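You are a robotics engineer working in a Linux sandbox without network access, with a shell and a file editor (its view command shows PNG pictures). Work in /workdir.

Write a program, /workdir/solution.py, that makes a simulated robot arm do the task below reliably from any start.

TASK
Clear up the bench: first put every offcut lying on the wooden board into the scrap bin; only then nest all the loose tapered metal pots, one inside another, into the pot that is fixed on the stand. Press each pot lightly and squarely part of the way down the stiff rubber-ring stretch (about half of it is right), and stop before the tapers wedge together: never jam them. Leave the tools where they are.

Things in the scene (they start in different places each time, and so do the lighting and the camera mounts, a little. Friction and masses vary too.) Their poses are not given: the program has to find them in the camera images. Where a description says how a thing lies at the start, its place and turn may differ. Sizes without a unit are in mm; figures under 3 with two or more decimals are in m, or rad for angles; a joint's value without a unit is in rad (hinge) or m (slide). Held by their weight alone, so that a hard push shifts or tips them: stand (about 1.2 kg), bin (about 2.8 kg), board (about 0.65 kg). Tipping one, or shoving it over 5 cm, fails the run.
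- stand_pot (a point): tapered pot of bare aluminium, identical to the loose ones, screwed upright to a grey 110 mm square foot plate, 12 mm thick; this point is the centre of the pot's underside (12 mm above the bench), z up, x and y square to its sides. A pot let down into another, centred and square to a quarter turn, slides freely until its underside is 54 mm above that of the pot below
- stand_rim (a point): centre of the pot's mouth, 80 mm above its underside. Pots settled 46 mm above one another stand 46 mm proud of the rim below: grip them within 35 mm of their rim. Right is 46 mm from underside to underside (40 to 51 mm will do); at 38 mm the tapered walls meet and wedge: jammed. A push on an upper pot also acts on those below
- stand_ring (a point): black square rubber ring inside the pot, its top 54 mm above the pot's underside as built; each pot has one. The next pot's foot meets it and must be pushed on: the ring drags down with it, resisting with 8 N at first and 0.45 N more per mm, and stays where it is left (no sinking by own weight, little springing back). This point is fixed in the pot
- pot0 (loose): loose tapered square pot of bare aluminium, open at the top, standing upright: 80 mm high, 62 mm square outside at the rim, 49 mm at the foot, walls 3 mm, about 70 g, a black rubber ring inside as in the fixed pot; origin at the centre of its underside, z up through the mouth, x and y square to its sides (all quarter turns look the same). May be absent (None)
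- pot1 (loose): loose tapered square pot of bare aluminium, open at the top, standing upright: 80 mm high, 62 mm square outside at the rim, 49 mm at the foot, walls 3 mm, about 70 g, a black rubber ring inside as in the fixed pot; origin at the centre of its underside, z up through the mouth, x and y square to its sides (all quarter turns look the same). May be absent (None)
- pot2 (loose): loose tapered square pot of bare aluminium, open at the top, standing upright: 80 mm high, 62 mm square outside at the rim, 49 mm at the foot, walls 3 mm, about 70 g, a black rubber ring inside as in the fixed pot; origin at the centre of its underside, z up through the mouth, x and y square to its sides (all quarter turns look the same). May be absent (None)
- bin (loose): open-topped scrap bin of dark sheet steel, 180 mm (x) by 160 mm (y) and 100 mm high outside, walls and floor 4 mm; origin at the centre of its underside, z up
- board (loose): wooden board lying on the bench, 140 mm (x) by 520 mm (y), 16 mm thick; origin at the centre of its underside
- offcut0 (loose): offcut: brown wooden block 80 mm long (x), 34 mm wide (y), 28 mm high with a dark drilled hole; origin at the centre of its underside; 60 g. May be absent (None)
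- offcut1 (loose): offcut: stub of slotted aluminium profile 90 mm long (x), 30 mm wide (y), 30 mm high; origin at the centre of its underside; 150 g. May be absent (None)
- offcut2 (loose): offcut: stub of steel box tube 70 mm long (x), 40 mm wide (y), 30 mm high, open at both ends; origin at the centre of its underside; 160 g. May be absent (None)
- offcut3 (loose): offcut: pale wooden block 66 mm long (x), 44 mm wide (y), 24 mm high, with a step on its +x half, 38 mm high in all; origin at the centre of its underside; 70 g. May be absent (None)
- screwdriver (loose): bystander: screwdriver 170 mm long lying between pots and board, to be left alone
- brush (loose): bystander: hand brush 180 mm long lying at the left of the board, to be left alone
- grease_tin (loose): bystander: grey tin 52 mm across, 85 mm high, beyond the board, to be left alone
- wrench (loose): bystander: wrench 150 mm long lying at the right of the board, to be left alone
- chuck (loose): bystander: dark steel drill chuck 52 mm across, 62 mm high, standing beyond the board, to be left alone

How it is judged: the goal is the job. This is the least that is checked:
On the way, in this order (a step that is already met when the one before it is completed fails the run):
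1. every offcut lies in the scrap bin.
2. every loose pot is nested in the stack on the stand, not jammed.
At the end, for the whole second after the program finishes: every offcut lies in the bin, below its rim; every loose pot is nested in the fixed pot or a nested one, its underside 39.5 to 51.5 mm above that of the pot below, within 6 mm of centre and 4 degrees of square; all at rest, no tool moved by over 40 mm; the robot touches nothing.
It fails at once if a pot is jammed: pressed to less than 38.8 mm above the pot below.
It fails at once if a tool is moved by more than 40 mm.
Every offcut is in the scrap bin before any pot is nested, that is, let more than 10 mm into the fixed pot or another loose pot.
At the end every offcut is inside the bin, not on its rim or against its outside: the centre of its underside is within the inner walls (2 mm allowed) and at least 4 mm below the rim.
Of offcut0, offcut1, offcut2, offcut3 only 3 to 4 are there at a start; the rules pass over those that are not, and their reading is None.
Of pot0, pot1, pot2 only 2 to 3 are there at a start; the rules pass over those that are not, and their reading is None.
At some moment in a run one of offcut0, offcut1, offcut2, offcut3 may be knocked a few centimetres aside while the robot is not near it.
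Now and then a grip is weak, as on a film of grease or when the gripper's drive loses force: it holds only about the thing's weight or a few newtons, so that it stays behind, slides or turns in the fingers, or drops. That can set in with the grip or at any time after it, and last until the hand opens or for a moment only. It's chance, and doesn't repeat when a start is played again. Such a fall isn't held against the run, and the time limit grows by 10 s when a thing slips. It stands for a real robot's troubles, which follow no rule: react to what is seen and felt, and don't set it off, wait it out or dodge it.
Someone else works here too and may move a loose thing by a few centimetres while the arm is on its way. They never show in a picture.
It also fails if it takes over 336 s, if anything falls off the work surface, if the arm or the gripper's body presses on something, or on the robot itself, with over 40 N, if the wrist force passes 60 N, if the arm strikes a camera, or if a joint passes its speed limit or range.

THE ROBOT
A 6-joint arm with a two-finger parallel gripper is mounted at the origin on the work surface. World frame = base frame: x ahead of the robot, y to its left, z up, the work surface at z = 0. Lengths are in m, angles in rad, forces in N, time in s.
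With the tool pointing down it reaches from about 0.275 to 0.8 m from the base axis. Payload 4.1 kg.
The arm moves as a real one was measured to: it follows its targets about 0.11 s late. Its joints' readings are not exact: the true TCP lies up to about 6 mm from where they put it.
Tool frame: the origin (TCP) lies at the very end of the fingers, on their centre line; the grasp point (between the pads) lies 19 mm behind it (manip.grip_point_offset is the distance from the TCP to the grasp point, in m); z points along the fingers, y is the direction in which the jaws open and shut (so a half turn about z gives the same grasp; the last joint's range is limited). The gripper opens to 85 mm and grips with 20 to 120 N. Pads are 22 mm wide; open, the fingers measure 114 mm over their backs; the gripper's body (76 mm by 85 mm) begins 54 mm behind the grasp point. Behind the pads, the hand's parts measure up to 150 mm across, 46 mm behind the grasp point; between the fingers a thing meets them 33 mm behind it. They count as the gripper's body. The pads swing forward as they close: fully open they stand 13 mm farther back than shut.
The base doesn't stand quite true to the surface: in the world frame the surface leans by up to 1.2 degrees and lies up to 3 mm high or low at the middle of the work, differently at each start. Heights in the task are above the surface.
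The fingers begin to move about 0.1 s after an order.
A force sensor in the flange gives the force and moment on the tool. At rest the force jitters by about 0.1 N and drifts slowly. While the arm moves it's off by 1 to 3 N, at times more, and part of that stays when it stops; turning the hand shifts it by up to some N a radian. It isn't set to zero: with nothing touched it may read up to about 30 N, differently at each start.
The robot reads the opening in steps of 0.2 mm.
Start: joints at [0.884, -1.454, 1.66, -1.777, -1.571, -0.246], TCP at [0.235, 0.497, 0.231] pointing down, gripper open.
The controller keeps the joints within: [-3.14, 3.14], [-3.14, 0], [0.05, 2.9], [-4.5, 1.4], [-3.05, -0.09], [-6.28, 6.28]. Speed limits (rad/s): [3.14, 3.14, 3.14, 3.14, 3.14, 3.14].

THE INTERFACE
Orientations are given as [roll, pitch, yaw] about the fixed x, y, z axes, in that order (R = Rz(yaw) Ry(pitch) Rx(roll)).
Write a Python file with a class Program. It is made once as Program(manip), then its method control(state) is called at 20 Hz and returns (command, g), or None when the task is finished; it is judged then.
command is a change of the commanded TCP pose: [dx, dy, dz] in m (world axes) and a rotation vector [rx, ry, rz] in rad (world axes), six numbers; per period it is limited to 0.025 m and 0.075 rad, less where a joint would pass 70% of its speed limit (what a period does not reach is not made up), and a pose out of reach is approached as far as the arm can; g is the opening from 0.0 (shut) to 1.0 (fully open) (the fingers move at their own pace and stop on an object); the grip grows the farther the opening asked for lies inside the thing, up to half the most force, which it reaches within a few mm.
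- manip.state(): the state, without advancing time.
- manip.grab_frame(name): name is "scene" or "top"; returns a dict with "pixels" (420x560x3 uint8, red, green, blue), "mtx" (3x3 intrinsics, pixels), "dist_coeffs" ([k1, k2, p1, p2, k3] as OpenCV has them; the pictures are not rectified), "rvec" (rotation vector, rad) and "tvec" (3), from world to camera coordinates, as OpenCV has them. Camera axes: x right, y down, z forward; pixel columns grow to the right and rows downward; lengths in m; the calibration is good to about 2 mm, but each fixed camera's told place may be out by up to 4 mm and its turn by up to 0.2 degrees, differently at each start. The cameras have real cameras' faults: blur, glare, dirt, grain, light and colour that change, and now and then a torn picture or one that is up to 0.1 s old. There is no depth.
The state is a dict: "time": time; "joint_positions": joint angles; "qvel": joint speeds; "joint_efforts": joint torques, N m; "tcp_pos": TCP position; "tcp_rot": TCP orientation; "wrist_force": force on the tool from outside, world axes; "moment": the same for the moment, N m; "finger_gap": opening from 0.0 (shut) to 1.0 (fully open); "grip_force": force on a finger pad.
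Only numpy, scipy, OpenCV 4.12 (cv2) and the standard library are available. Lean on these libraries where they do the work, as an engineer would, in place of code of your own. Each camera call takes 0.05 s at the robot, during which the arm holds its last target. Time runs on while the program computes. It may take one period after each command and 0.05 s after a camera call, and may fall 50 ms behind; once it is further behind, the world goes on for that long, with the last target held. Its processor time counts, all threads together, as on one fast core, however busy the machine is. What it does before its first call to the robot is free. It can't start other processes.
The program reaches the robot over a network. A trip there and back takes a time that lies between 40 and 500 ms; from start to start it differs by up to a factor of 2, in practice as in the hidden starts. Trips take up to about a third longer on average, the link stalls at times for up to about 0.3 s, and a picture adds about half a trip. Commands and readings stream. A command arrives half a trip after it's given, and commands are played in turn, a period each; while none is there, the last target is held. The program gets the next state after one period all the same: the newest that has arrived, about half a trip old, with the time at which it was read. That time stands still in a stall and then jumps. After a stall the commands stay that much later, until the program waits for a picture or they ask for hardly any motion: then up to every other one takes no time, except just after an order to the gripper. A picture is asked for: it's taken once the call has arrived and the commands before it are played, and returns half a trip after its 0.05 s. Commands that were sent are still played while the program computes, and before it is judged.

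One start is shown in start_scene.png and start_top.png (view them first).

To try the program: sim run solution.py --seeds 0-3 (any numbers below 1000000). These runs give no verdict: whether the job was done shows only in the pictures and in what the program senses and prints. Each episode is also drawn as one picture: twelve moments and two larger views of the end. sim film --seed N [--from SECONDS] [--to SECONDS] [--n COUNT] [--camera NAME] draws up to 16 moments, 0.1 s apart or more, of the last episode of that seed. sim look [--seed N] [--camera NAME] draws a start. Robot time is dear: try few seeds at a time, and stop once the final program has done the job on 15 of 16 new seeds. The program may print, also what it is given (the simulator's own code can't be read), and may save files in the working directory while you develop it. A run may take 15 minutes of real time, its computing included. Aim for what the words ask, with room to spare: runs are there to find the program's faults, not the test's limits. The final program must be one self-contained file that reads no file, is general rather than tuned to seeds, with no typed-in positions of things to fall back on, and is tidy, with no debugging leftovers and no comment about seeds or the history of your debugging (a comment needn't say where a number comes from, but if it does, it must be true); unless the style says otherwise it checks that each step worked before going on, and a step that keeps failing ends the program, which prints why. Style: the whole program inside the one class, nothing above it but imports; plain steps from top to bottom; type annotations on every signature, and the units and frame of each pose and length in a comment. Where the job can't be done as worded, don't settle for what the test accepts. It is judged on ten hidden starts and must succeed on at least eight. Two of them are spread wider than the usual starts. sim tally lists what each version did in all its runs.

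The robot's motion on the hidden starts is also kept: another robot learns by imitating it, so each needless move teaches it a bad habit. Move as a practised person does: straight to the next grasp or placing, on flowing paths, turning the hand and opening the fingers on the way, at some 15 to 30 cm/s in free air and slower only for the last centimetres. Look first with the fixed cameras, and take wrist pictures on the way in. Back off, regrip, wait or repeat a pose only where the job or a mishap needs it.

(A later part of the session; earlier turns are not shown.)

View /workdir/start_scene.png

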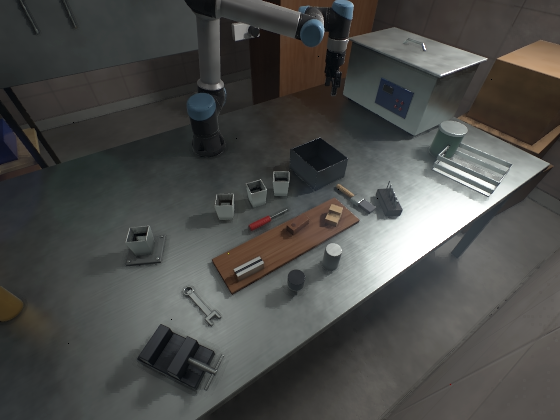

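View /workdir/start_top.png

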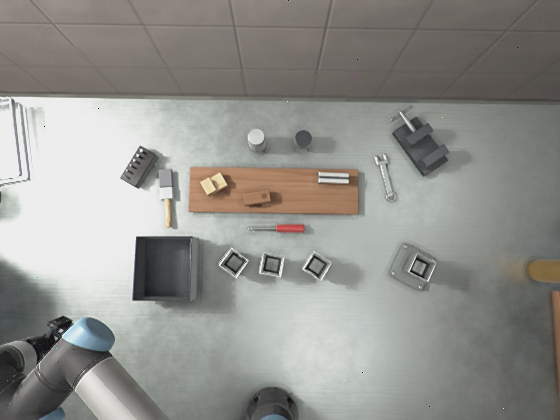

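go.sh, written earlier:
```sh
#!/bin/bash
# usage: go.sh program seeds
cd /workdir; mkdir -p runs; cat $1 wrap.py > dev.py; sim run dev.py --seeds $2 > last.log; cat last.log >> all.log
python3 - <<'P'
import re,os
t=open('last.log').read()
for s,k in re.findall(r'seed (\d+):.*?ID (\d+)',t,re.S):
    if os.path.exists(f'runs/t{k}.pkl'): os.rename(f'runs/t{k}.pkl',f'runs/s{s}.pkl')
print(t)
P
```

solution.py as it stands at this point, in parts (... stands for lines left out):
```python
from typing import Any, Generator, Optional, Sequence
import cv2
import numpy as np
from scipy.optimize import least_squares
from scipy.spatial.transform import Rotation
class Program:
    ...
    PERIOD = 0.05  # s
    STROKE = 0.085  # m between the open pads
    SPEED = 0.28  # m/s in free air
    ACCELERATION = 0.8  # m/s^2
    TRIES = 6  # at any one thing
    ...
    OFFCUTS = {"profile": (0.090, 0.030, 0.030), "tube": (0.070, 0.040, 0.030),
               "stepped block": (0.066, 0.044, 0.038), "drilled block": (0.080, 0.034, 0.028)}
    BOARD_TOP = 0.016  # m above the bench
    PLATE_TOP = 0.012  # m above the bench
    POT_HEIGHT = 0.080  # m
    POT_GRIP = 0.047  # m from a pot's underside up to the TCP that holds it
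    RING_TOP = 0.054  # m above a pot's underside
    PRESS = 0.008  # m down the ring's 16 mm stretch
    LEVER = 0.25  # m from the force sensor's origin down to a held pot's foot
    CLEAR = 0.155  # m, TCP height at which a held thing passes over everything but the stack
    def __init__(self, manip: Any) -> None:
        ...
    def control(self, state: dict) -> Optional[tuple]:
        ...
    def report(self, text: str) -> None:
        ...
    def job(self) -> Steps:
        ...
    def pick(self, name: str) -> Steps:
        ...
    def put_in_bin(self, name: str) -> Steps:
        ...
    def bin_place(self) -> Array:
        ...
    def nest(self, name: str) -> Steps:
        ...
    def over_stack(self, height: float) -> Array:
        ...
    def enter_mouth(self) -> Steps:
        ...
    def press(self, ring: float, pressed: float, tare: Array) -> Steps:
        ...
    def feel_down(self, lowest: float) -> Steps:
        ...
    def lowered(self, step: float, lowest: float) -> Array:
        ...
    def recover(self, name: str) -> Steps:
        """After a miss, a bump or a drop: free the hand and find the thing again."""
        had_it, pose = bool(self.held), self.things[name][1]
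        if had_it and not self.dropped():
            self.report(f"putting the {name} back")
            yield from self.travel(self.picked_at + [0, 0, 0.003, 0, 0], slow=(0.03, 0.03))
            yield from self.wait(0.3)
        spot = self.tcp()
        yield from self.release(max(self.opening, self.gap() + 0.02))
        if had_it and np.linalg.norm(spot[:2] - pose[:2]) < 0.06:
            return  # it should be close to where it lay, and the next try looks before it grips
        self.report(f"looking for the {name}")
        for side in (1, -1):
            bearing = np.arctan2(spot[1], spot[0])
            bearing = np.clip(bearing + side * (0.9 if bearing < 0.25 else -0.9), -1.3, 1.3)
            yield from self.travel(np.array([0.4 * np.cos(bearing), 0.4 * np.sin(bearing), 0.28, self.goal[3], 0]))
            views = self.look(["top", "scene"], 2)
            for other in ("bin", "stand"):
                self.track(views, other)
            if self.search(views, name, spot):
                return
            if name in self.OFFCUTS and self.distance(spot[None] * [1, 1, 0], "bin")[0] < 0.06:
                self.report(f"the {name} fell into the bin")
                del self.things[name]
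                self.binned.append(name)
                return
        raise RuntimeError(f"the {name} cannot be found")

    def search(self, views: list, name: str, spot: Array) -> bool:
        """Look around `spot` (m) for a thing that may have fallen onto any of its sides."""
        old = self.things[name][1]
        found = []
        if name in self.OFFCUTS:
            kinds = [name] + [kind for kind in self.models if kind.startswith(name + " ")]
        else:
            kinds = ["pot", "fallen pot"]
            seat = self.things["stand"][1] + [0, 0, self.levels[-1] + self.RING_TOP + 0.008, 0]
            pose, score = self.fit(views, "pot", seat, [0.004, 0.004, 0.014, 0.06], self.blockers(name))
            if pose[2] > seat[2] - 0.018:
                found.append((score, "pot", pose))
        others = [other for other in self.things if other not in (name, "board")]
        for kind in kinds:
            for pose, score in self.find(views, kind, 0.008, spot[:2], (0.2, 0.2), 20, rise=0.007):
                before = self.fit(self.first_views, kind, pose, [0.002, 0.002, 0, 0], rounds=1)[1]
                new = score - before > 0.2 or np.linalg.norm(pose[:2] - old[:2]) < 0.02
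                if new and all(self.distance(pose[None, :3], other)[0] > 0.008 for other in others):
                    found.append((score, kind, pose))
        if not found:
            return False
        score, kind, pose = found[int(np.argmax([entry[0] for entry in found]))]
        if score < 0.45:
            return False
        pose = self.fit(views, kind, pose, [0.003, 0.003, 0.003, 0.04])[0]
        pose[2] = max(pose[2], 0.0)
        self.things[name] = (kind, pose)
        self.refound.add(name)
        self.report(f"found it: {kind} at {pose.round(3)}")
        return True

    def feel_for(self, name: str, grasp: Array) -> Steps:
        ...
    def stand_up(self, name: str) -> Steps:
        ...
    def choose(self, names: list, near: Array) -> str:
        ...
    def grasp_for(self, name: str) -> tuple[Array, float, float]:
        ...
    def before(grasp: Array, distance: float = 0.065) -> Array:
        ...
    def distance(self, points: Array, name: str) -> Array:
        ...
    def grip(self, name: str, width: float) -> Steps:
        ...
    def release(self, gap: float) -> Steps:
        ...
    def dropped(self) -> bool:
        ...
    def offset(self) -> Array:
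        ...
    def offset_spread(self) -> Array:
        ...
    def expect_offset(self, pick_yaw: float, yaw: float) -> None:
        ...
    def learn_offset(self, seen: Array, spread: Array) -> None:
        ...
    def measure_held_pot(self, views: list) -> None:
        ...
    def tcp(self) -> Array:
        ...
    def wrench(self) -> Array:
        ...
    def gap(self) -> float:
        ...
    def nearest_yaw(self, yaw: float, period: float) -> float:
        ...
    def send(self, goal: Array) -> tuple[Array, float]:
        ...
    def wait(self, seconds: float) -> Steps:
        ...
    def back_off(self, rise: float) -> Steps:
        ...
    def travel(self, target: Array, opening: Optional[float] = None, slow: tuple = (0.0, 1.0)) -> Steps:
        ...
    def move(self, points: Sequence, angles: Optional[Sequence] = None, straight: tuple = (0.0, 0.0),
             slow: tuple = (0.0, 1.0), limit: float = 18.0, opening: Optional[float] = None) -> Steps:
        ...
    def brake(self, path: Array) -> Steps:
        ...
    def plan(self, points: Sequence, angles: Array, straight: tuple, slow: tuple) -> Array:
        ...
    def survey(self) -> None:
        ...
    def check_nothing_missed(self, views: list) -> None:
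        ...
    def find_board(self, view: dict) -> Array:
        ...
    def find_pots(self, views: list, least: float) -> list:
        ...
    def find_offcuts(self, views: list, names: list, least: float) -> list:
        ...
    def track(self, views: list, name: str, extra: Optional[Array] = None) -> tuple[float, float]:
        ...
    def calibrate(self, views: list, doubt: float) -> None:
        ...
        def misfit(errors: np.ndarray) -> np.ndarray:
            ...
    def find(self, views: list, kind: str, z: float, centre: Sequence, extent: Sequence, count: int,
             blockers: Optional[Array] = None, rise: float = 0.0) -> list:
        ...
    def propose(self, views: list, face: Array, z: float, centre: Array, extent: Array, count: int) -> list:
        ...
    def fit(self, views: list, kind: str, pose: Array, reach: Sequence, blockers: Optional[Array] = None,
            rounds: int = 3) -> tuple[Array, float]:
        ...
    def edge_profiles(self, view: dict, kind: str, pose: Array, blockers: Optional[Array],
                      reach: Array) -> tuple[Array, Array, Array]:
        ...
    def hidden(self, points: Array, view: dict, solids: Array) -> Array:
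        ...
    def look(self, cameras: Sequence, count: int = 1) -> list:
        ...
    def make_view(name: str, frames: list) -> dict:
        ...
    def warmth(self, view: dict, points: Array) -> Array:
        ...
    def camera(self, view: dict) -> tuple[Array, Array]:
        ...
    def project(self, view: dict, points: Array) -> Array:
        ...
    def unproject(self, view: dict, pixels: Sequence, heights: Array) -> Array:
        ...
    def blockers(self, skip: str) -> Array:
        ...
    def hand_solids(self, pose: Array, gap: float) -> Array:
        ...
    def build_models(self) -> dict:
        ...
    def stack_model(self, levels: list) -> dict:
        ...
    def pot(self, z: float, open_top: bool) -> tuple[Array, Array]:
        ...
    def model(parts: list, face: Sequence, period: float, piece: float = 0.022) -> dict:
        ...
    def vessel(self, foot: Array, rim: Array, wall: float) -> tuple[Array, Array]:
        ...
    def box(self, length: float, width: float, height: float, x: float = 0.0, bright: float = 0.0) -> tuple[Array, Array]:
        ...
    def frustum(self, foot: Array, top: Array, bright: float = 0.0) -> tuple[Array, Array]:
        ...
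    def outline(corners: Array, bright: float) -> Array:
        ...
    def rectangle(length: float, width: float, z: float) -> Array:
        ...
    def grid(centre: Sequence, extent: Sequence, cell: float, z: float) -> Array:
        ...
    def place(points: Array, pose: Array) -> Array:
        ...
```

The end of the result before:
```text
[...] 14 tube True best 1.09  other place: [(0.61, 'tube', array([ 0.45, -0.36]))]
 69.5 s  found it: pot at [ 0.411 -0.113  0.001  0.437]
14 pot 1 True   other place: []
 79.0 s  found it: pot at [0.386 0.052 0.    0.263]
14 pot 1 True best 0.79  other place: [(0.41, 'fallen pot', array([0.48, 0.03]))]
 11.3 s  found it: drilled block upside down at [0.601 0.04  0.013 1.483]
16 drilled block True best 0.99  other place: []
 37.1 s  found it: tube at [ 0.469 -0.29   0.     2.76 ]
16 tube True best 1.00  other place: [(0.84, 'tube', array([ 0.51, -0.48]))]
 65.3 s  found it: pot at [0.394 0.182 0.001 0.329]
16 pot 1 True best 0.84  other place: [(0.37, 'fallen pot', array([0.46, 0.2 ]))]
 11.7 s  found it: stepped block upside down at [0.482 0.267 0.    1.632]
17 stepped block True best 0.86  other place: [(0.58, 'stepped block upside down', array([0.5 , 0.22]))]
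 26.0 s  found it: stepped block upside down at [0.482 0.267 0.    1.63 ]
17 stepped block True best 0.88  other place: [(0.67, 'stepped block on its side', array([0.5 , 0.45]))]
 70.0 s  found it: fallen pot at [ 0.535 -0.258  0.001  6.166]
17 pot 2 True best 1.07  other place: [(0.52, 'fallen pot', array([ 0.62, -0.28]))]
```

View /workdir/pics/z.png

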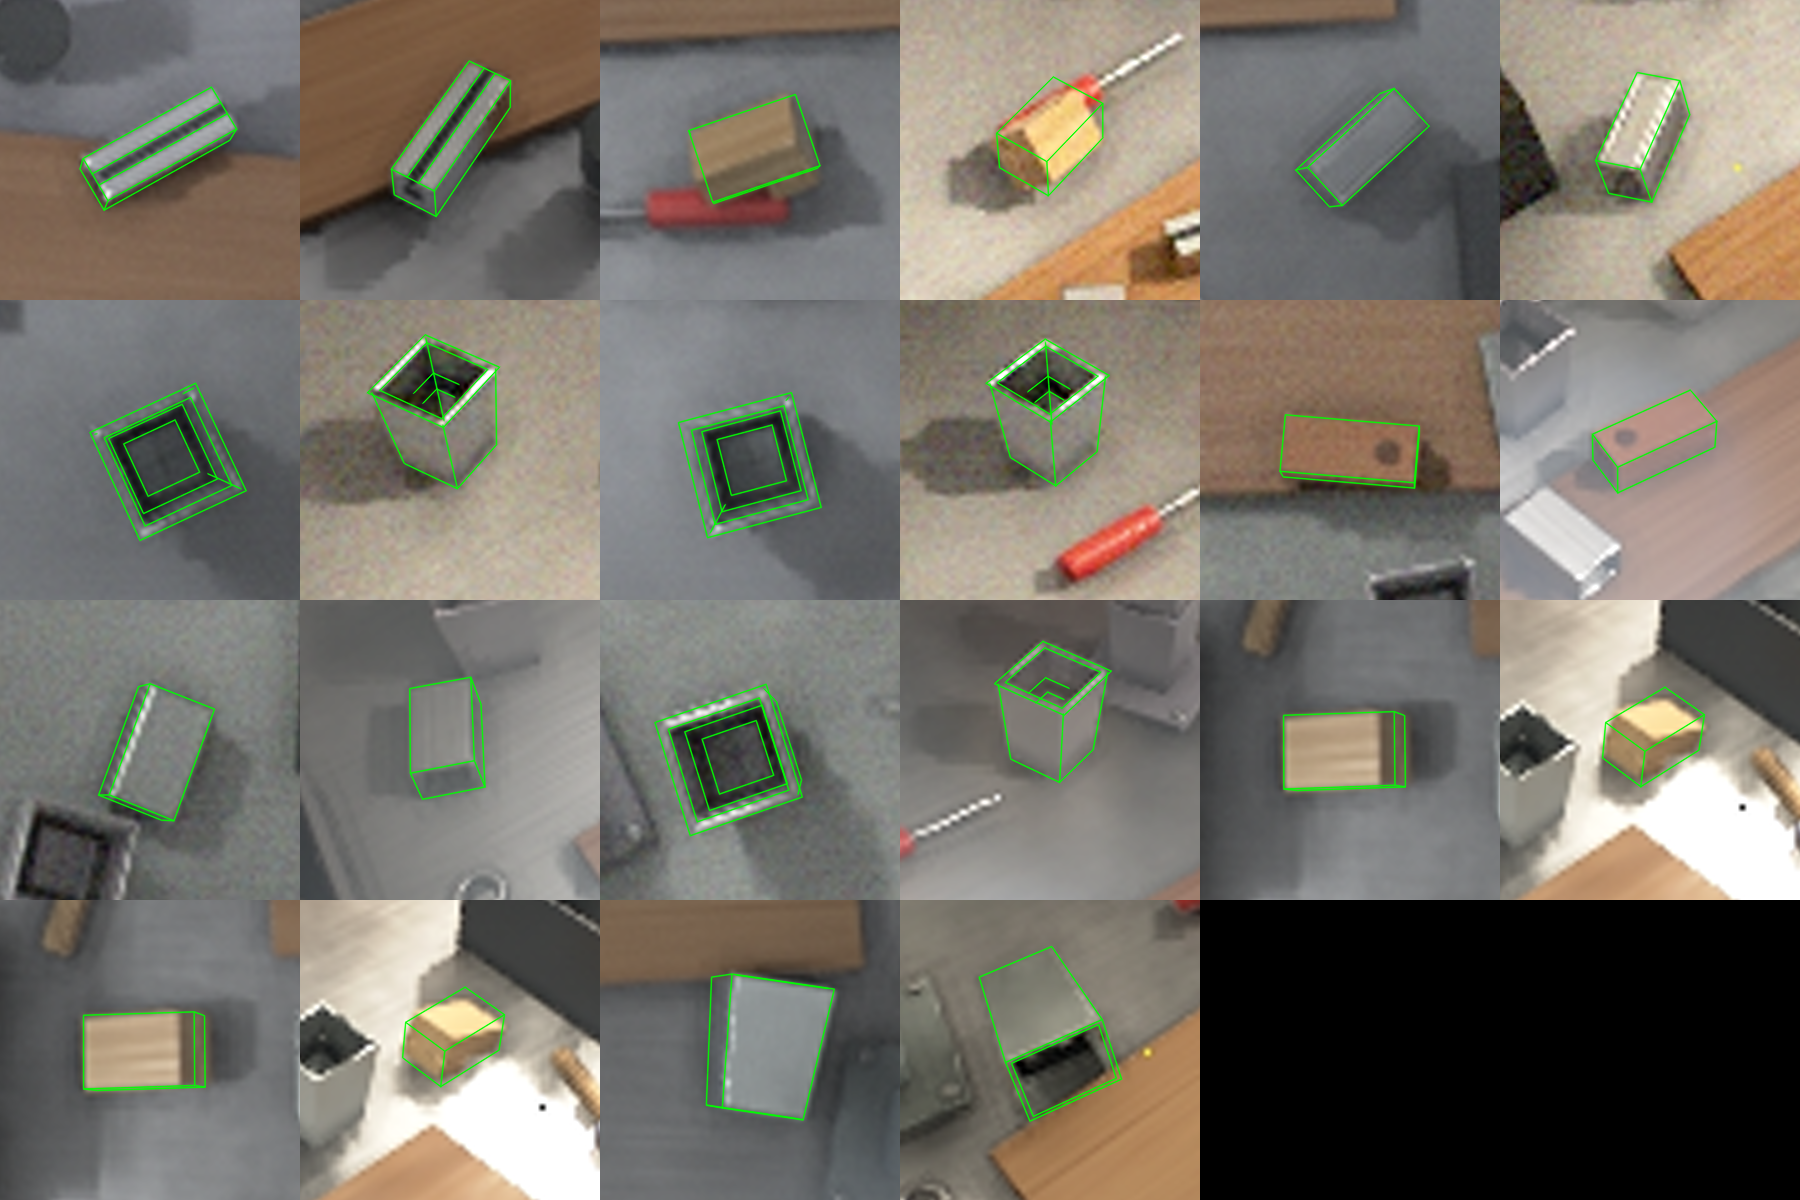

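```bash
cd /workdir; python3 - <<'E'
s=open('solution.py').read()
def rep(a,b):
    global s
    assert s.count(a)==1,(s.count(a),a); s=s.replace(a,b)
rep("        for side in (1, -1):\n","        for side, least in ((1, 0.55), (-1, 0.45)):\n")
rep("self.search(views, name, spot)","self.search(views, name, spot, least)")
rep('''name: str, spot: Array) -> bool:
        """Look around `spot` (m) for a thing that may have fallen onto any of its sides."""''','''name: str, spot: Array, least: float) -> bool:
        """Look around `spot` (m) for a thing that may have fallen onto any side and shows with a score over `least`."""''')
rep("        if score < 0.45:\n            return False","        if score < least:\n            return False")
open('solution.py','w').write(s)
E
sed -i 's/.0612/.0619/' inj.py
(cat wrap0.py inj.py; echo "MODE='cd'") > wrap.py; ./go.sh solution.py 18-20 | grep -v KF; (cat wrap0.py inj.py; echo "MODE='a'") > wrap.py; ./go.sh solution.py 15 | grep -v KF;  cp wrap0.py wrap.py; python3 pl.py 18 19 20 15 16 17
```

View /workdir/pics/z.png

```text
seed 18: ran (55.0 s, 1.73 s of it while the program computed)
  peaks (forces smoothed over 0.04 s; joint_speed as a share of its limit): {'wrist_N': 14.03, 'joint_speed': 0.46}; upsets: ['offcut2 knocked at 8.0 s', 'bin was moved 35 mm at 8.2 s']
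  printed:
    ID 03417143
      0.4 s  found board, bin, stand, pot 1, pot 2, tube, stepped block, profile
      8.9 s  the bin has moved 33 mm
          track bin 1.16 [28.5 16.6  0.   0.1]
     10.4 s  the profile is in the bin
     12.4 s  the tube has moved 45 mm
          track tube 1.17 [-24.9 -37.2   0.    0.2]
          track bin 1.08 [ 2.1  0.   0.  -0.1]
     17.7 s  the tube is in the bin
     25.7 s  the stepped block is in the bin
          press 0.0 False by height 11.1 load [ 0.28 -0.06  0.64 -0.  ] yield [0. 0. 0.]
     36.5 s  the pot 2 gave way in the fingers after 0.0 mm: gripping it anew
          press 7.6 True by height 7.7 load [-1.84 -0.8  14.28 -0.24] yield [-0.8 -0.4 -0.6]
     39.6 s  the pot 2 is nested, 7.6 mm down the ring
     49.8 s  the foot touched the rim: shifting it
       INJECT instack 50.8
          press 7.7 True by height -3.9 load [-0.52  0.13 12.84  0.04] yield [-0.3 -0.4 -0.2]
     52.5 s  the pot 1 is nested, 7.7 mm down the ring
     53.1 s  done: 3 offcuts in the bin, 2 pots nested
seed 19: ran (74.08 s, 1.57 s of it while the program computed)
  peaks (forces smoothed over 0.04 s; joint_speed as a share of its limit): {'wrist_N': 13.35, 'joint_speed': 0.44}; upsets: ['offcut3 knocked at 19.3 s']
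  printed:
    ID 02709214
      0.5 s  found board, bin, stand, pot 1, pot 2, pot 3, tube, stepped block, profile, drilled block
     10.1 s  the tube is in the bin
     18.2 s  the stepped block is in the bin
     26.3 s  the drilled block is in the bin
     35.5 s  the profile is in the bin
          press 0.0 False by height 11.0 load [ 0.03 -0.2   1.04 -0.01] yield [0. 0. 0.]
     45.8 s  the pot 2 gave way in the fingers after 0.0 mm: gripping it anew
          press 7.8 True by height 7.6 load [ 0.5 -1.6 14.4 -0.1] yield [-0.4 -0.3 -0.1]
     48.9 s  the pot 2 is nested, 7.8 mm down the ring
       INJECT instack 57.1
          press 7.6 True by height -2.3 load [-0.09 -1.2  13.7   0.03] yield [-0.5 -0.3  0. ]
     59.6 s  the pot 1 is nested, 7.6 mm down the ring
          press 6.2 True by height 11.1 load [-0.36  0.37 11.79 -0.02] yield [-0.3  0.  -0.1]
     71.5 s  the pot 3 is nested, 6.2 mm down the ring
     72.1 s  done: 4 offcuts in the bin, 3 pots nested
seed 20: ran (57.71 s, 1.74 s of it while the program computed)
  peaks (forces smoothed over 0.04 s; joint_speed as a share of its limit): {'wrist_N': 13.23, 'joint_speed': 0.36}; upsets: ['bin was moved 26 mm at 8.0 s']
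  printed:
    ID 06835189
      0.3 s  found board, bin, stand, pot 1, pot 2, profile, drilled block, stepped block
      8.9 s  the bin has moved 27 mm
          track bin 1.25 [-21.6  15.9   0.    0. ]
     10.4 s  the stepped block is in the bin
     17.6 s  the profile is in the bin
     26.3 s  the drilled block is in the bin
     31.3 s  the grip was lost
          press 0.0 False by height 11.5 load [-0.35  0.09  0.99 -0.  ] yield [ 0.  -0.2 -0. ]
     41.3 s  the pot 1 gave way in the fingers after 0.0 mm: gripping it anew
          press 7.7 True by height 7.5 load [ 1.78 -0.76 12.44 -0.06] yield [-0.3 -0.4 -0.6]
     44.5 s  the pot 1 is nested, 7.7 mm down the ring
          track stand 0.51 [0. 0. 0. 0.]
       INJECT instack 53.7
          press 7.7 True by height -1.3 load [ 0.22 -0.03 12.68  0.04] yield [-0.5  0.   0.1]
     55.4 s  the pot 2 is nested, 7.7 mm down the ring
     56.0 s  done: 3 offcuts in the bin, 2 pots nested
seed 18 drawn, picture: /workdir/pics/film_47_18.png
seed 19 drawn, picture: /workdir/pics/film_47_19.png
seed 20 drawn, picture: /workdir/pics/film_47_20.png
3 run

seed 15: ran (98.38 s, 3.52 s of it while the program computed)
  peaks (forces smoothed over 0.04 s; joint_speed as a share of its limit): {'wrist_N': 13.18, 'joint_speed': 0.47}; upsets: ['offcut2 knocked at 35.3 s']
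  printed:
    ID 01252985
      0.4 s  found board, bin, stand, pot 1, pot 2, tube, profile, stepped block, drilled block
      6.3 s  the grip was lost
          track drilled block 0.67 [-0.8 -2.5  0.   1.5]
       INJECT off0 10.8
     11.7 s  the grip was lost
     12.3 s  looking for the drilled block
     15.6 s  found it: drilled block upside down at [0.511 0.284 0.    1.643]
          track stepped block 0.78 [ 0.8 -2.2  0.  -0.1]
     23.3 s  the stepped block is in the bin
          track bin 0.91 [-1.1  1.9  0.  -0.8]
     33.0 s  the drilled block is in the bin
     36.2 s  the tube has moved 82 mm
          track tube 0.00 [0. 0. 0. 0.]
     36.2 s  the tube is not where it was
     36.7 s  looking for the tube
     40.2 s  found it: tube at [ 0.72  -0.114  0.009  0.002]
       INJECT off2 49.7
     50.4 s  the grip was lost
     50.9 s  looking for the tube
     54.1 s  found it: tube at [0.612 0.033 0.014 0.883]
     62.8 s  the profile is in the bin
     74.1 s  the tube is in the bin
          press 7.8 True by height 9.5 load [-0.03 -0.09 13.16 -0.05] yield [-0.7  0.7 -0.2]
     85.5 s  the pot 2 is nested, 7.8 mm down the ring
          press 7.9 True by height 9.2 load [-0.26  0.73 11.2   0.  ] yield [-0.5  0.3  0. ]
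     95.9 s  the pot 1 is nested, 7.9 mm down the ring
     96.5 s  done: 4 offcuts in the bin, 2 pots nested
seed 15 drawn, picture: /workdir/pics/film_48_15.png
1 run

15 loss at 6.2 [ 0  0  0 11 46 60 60 60 60 20  9  7  7  6  5  1]
15 loss at 11.6 [24 24 24 24 24 24 24  0  0  0  0  0  0  0  0  0]
15 loss at 50.4 [59 59 59 59 59 59 59  0  0  0  0  0  0  0  0  0]
16 loss at 7.4 [60 60 60 60 60 60 60 60  0  0  0  0  0  0  0  0]
16 loss at 33.4 [60 60 60 60 60 60 60  0  0  0  0  0  0  0  0  0]
17 loss at 7.7 [61 61 61 61 61 61 31  0  0  0  0  0  0  0  0  0]
17 loss at 40.6 [60 60 60 60 60 60 60 60 60 60 60 60 60 29  0  0]
```

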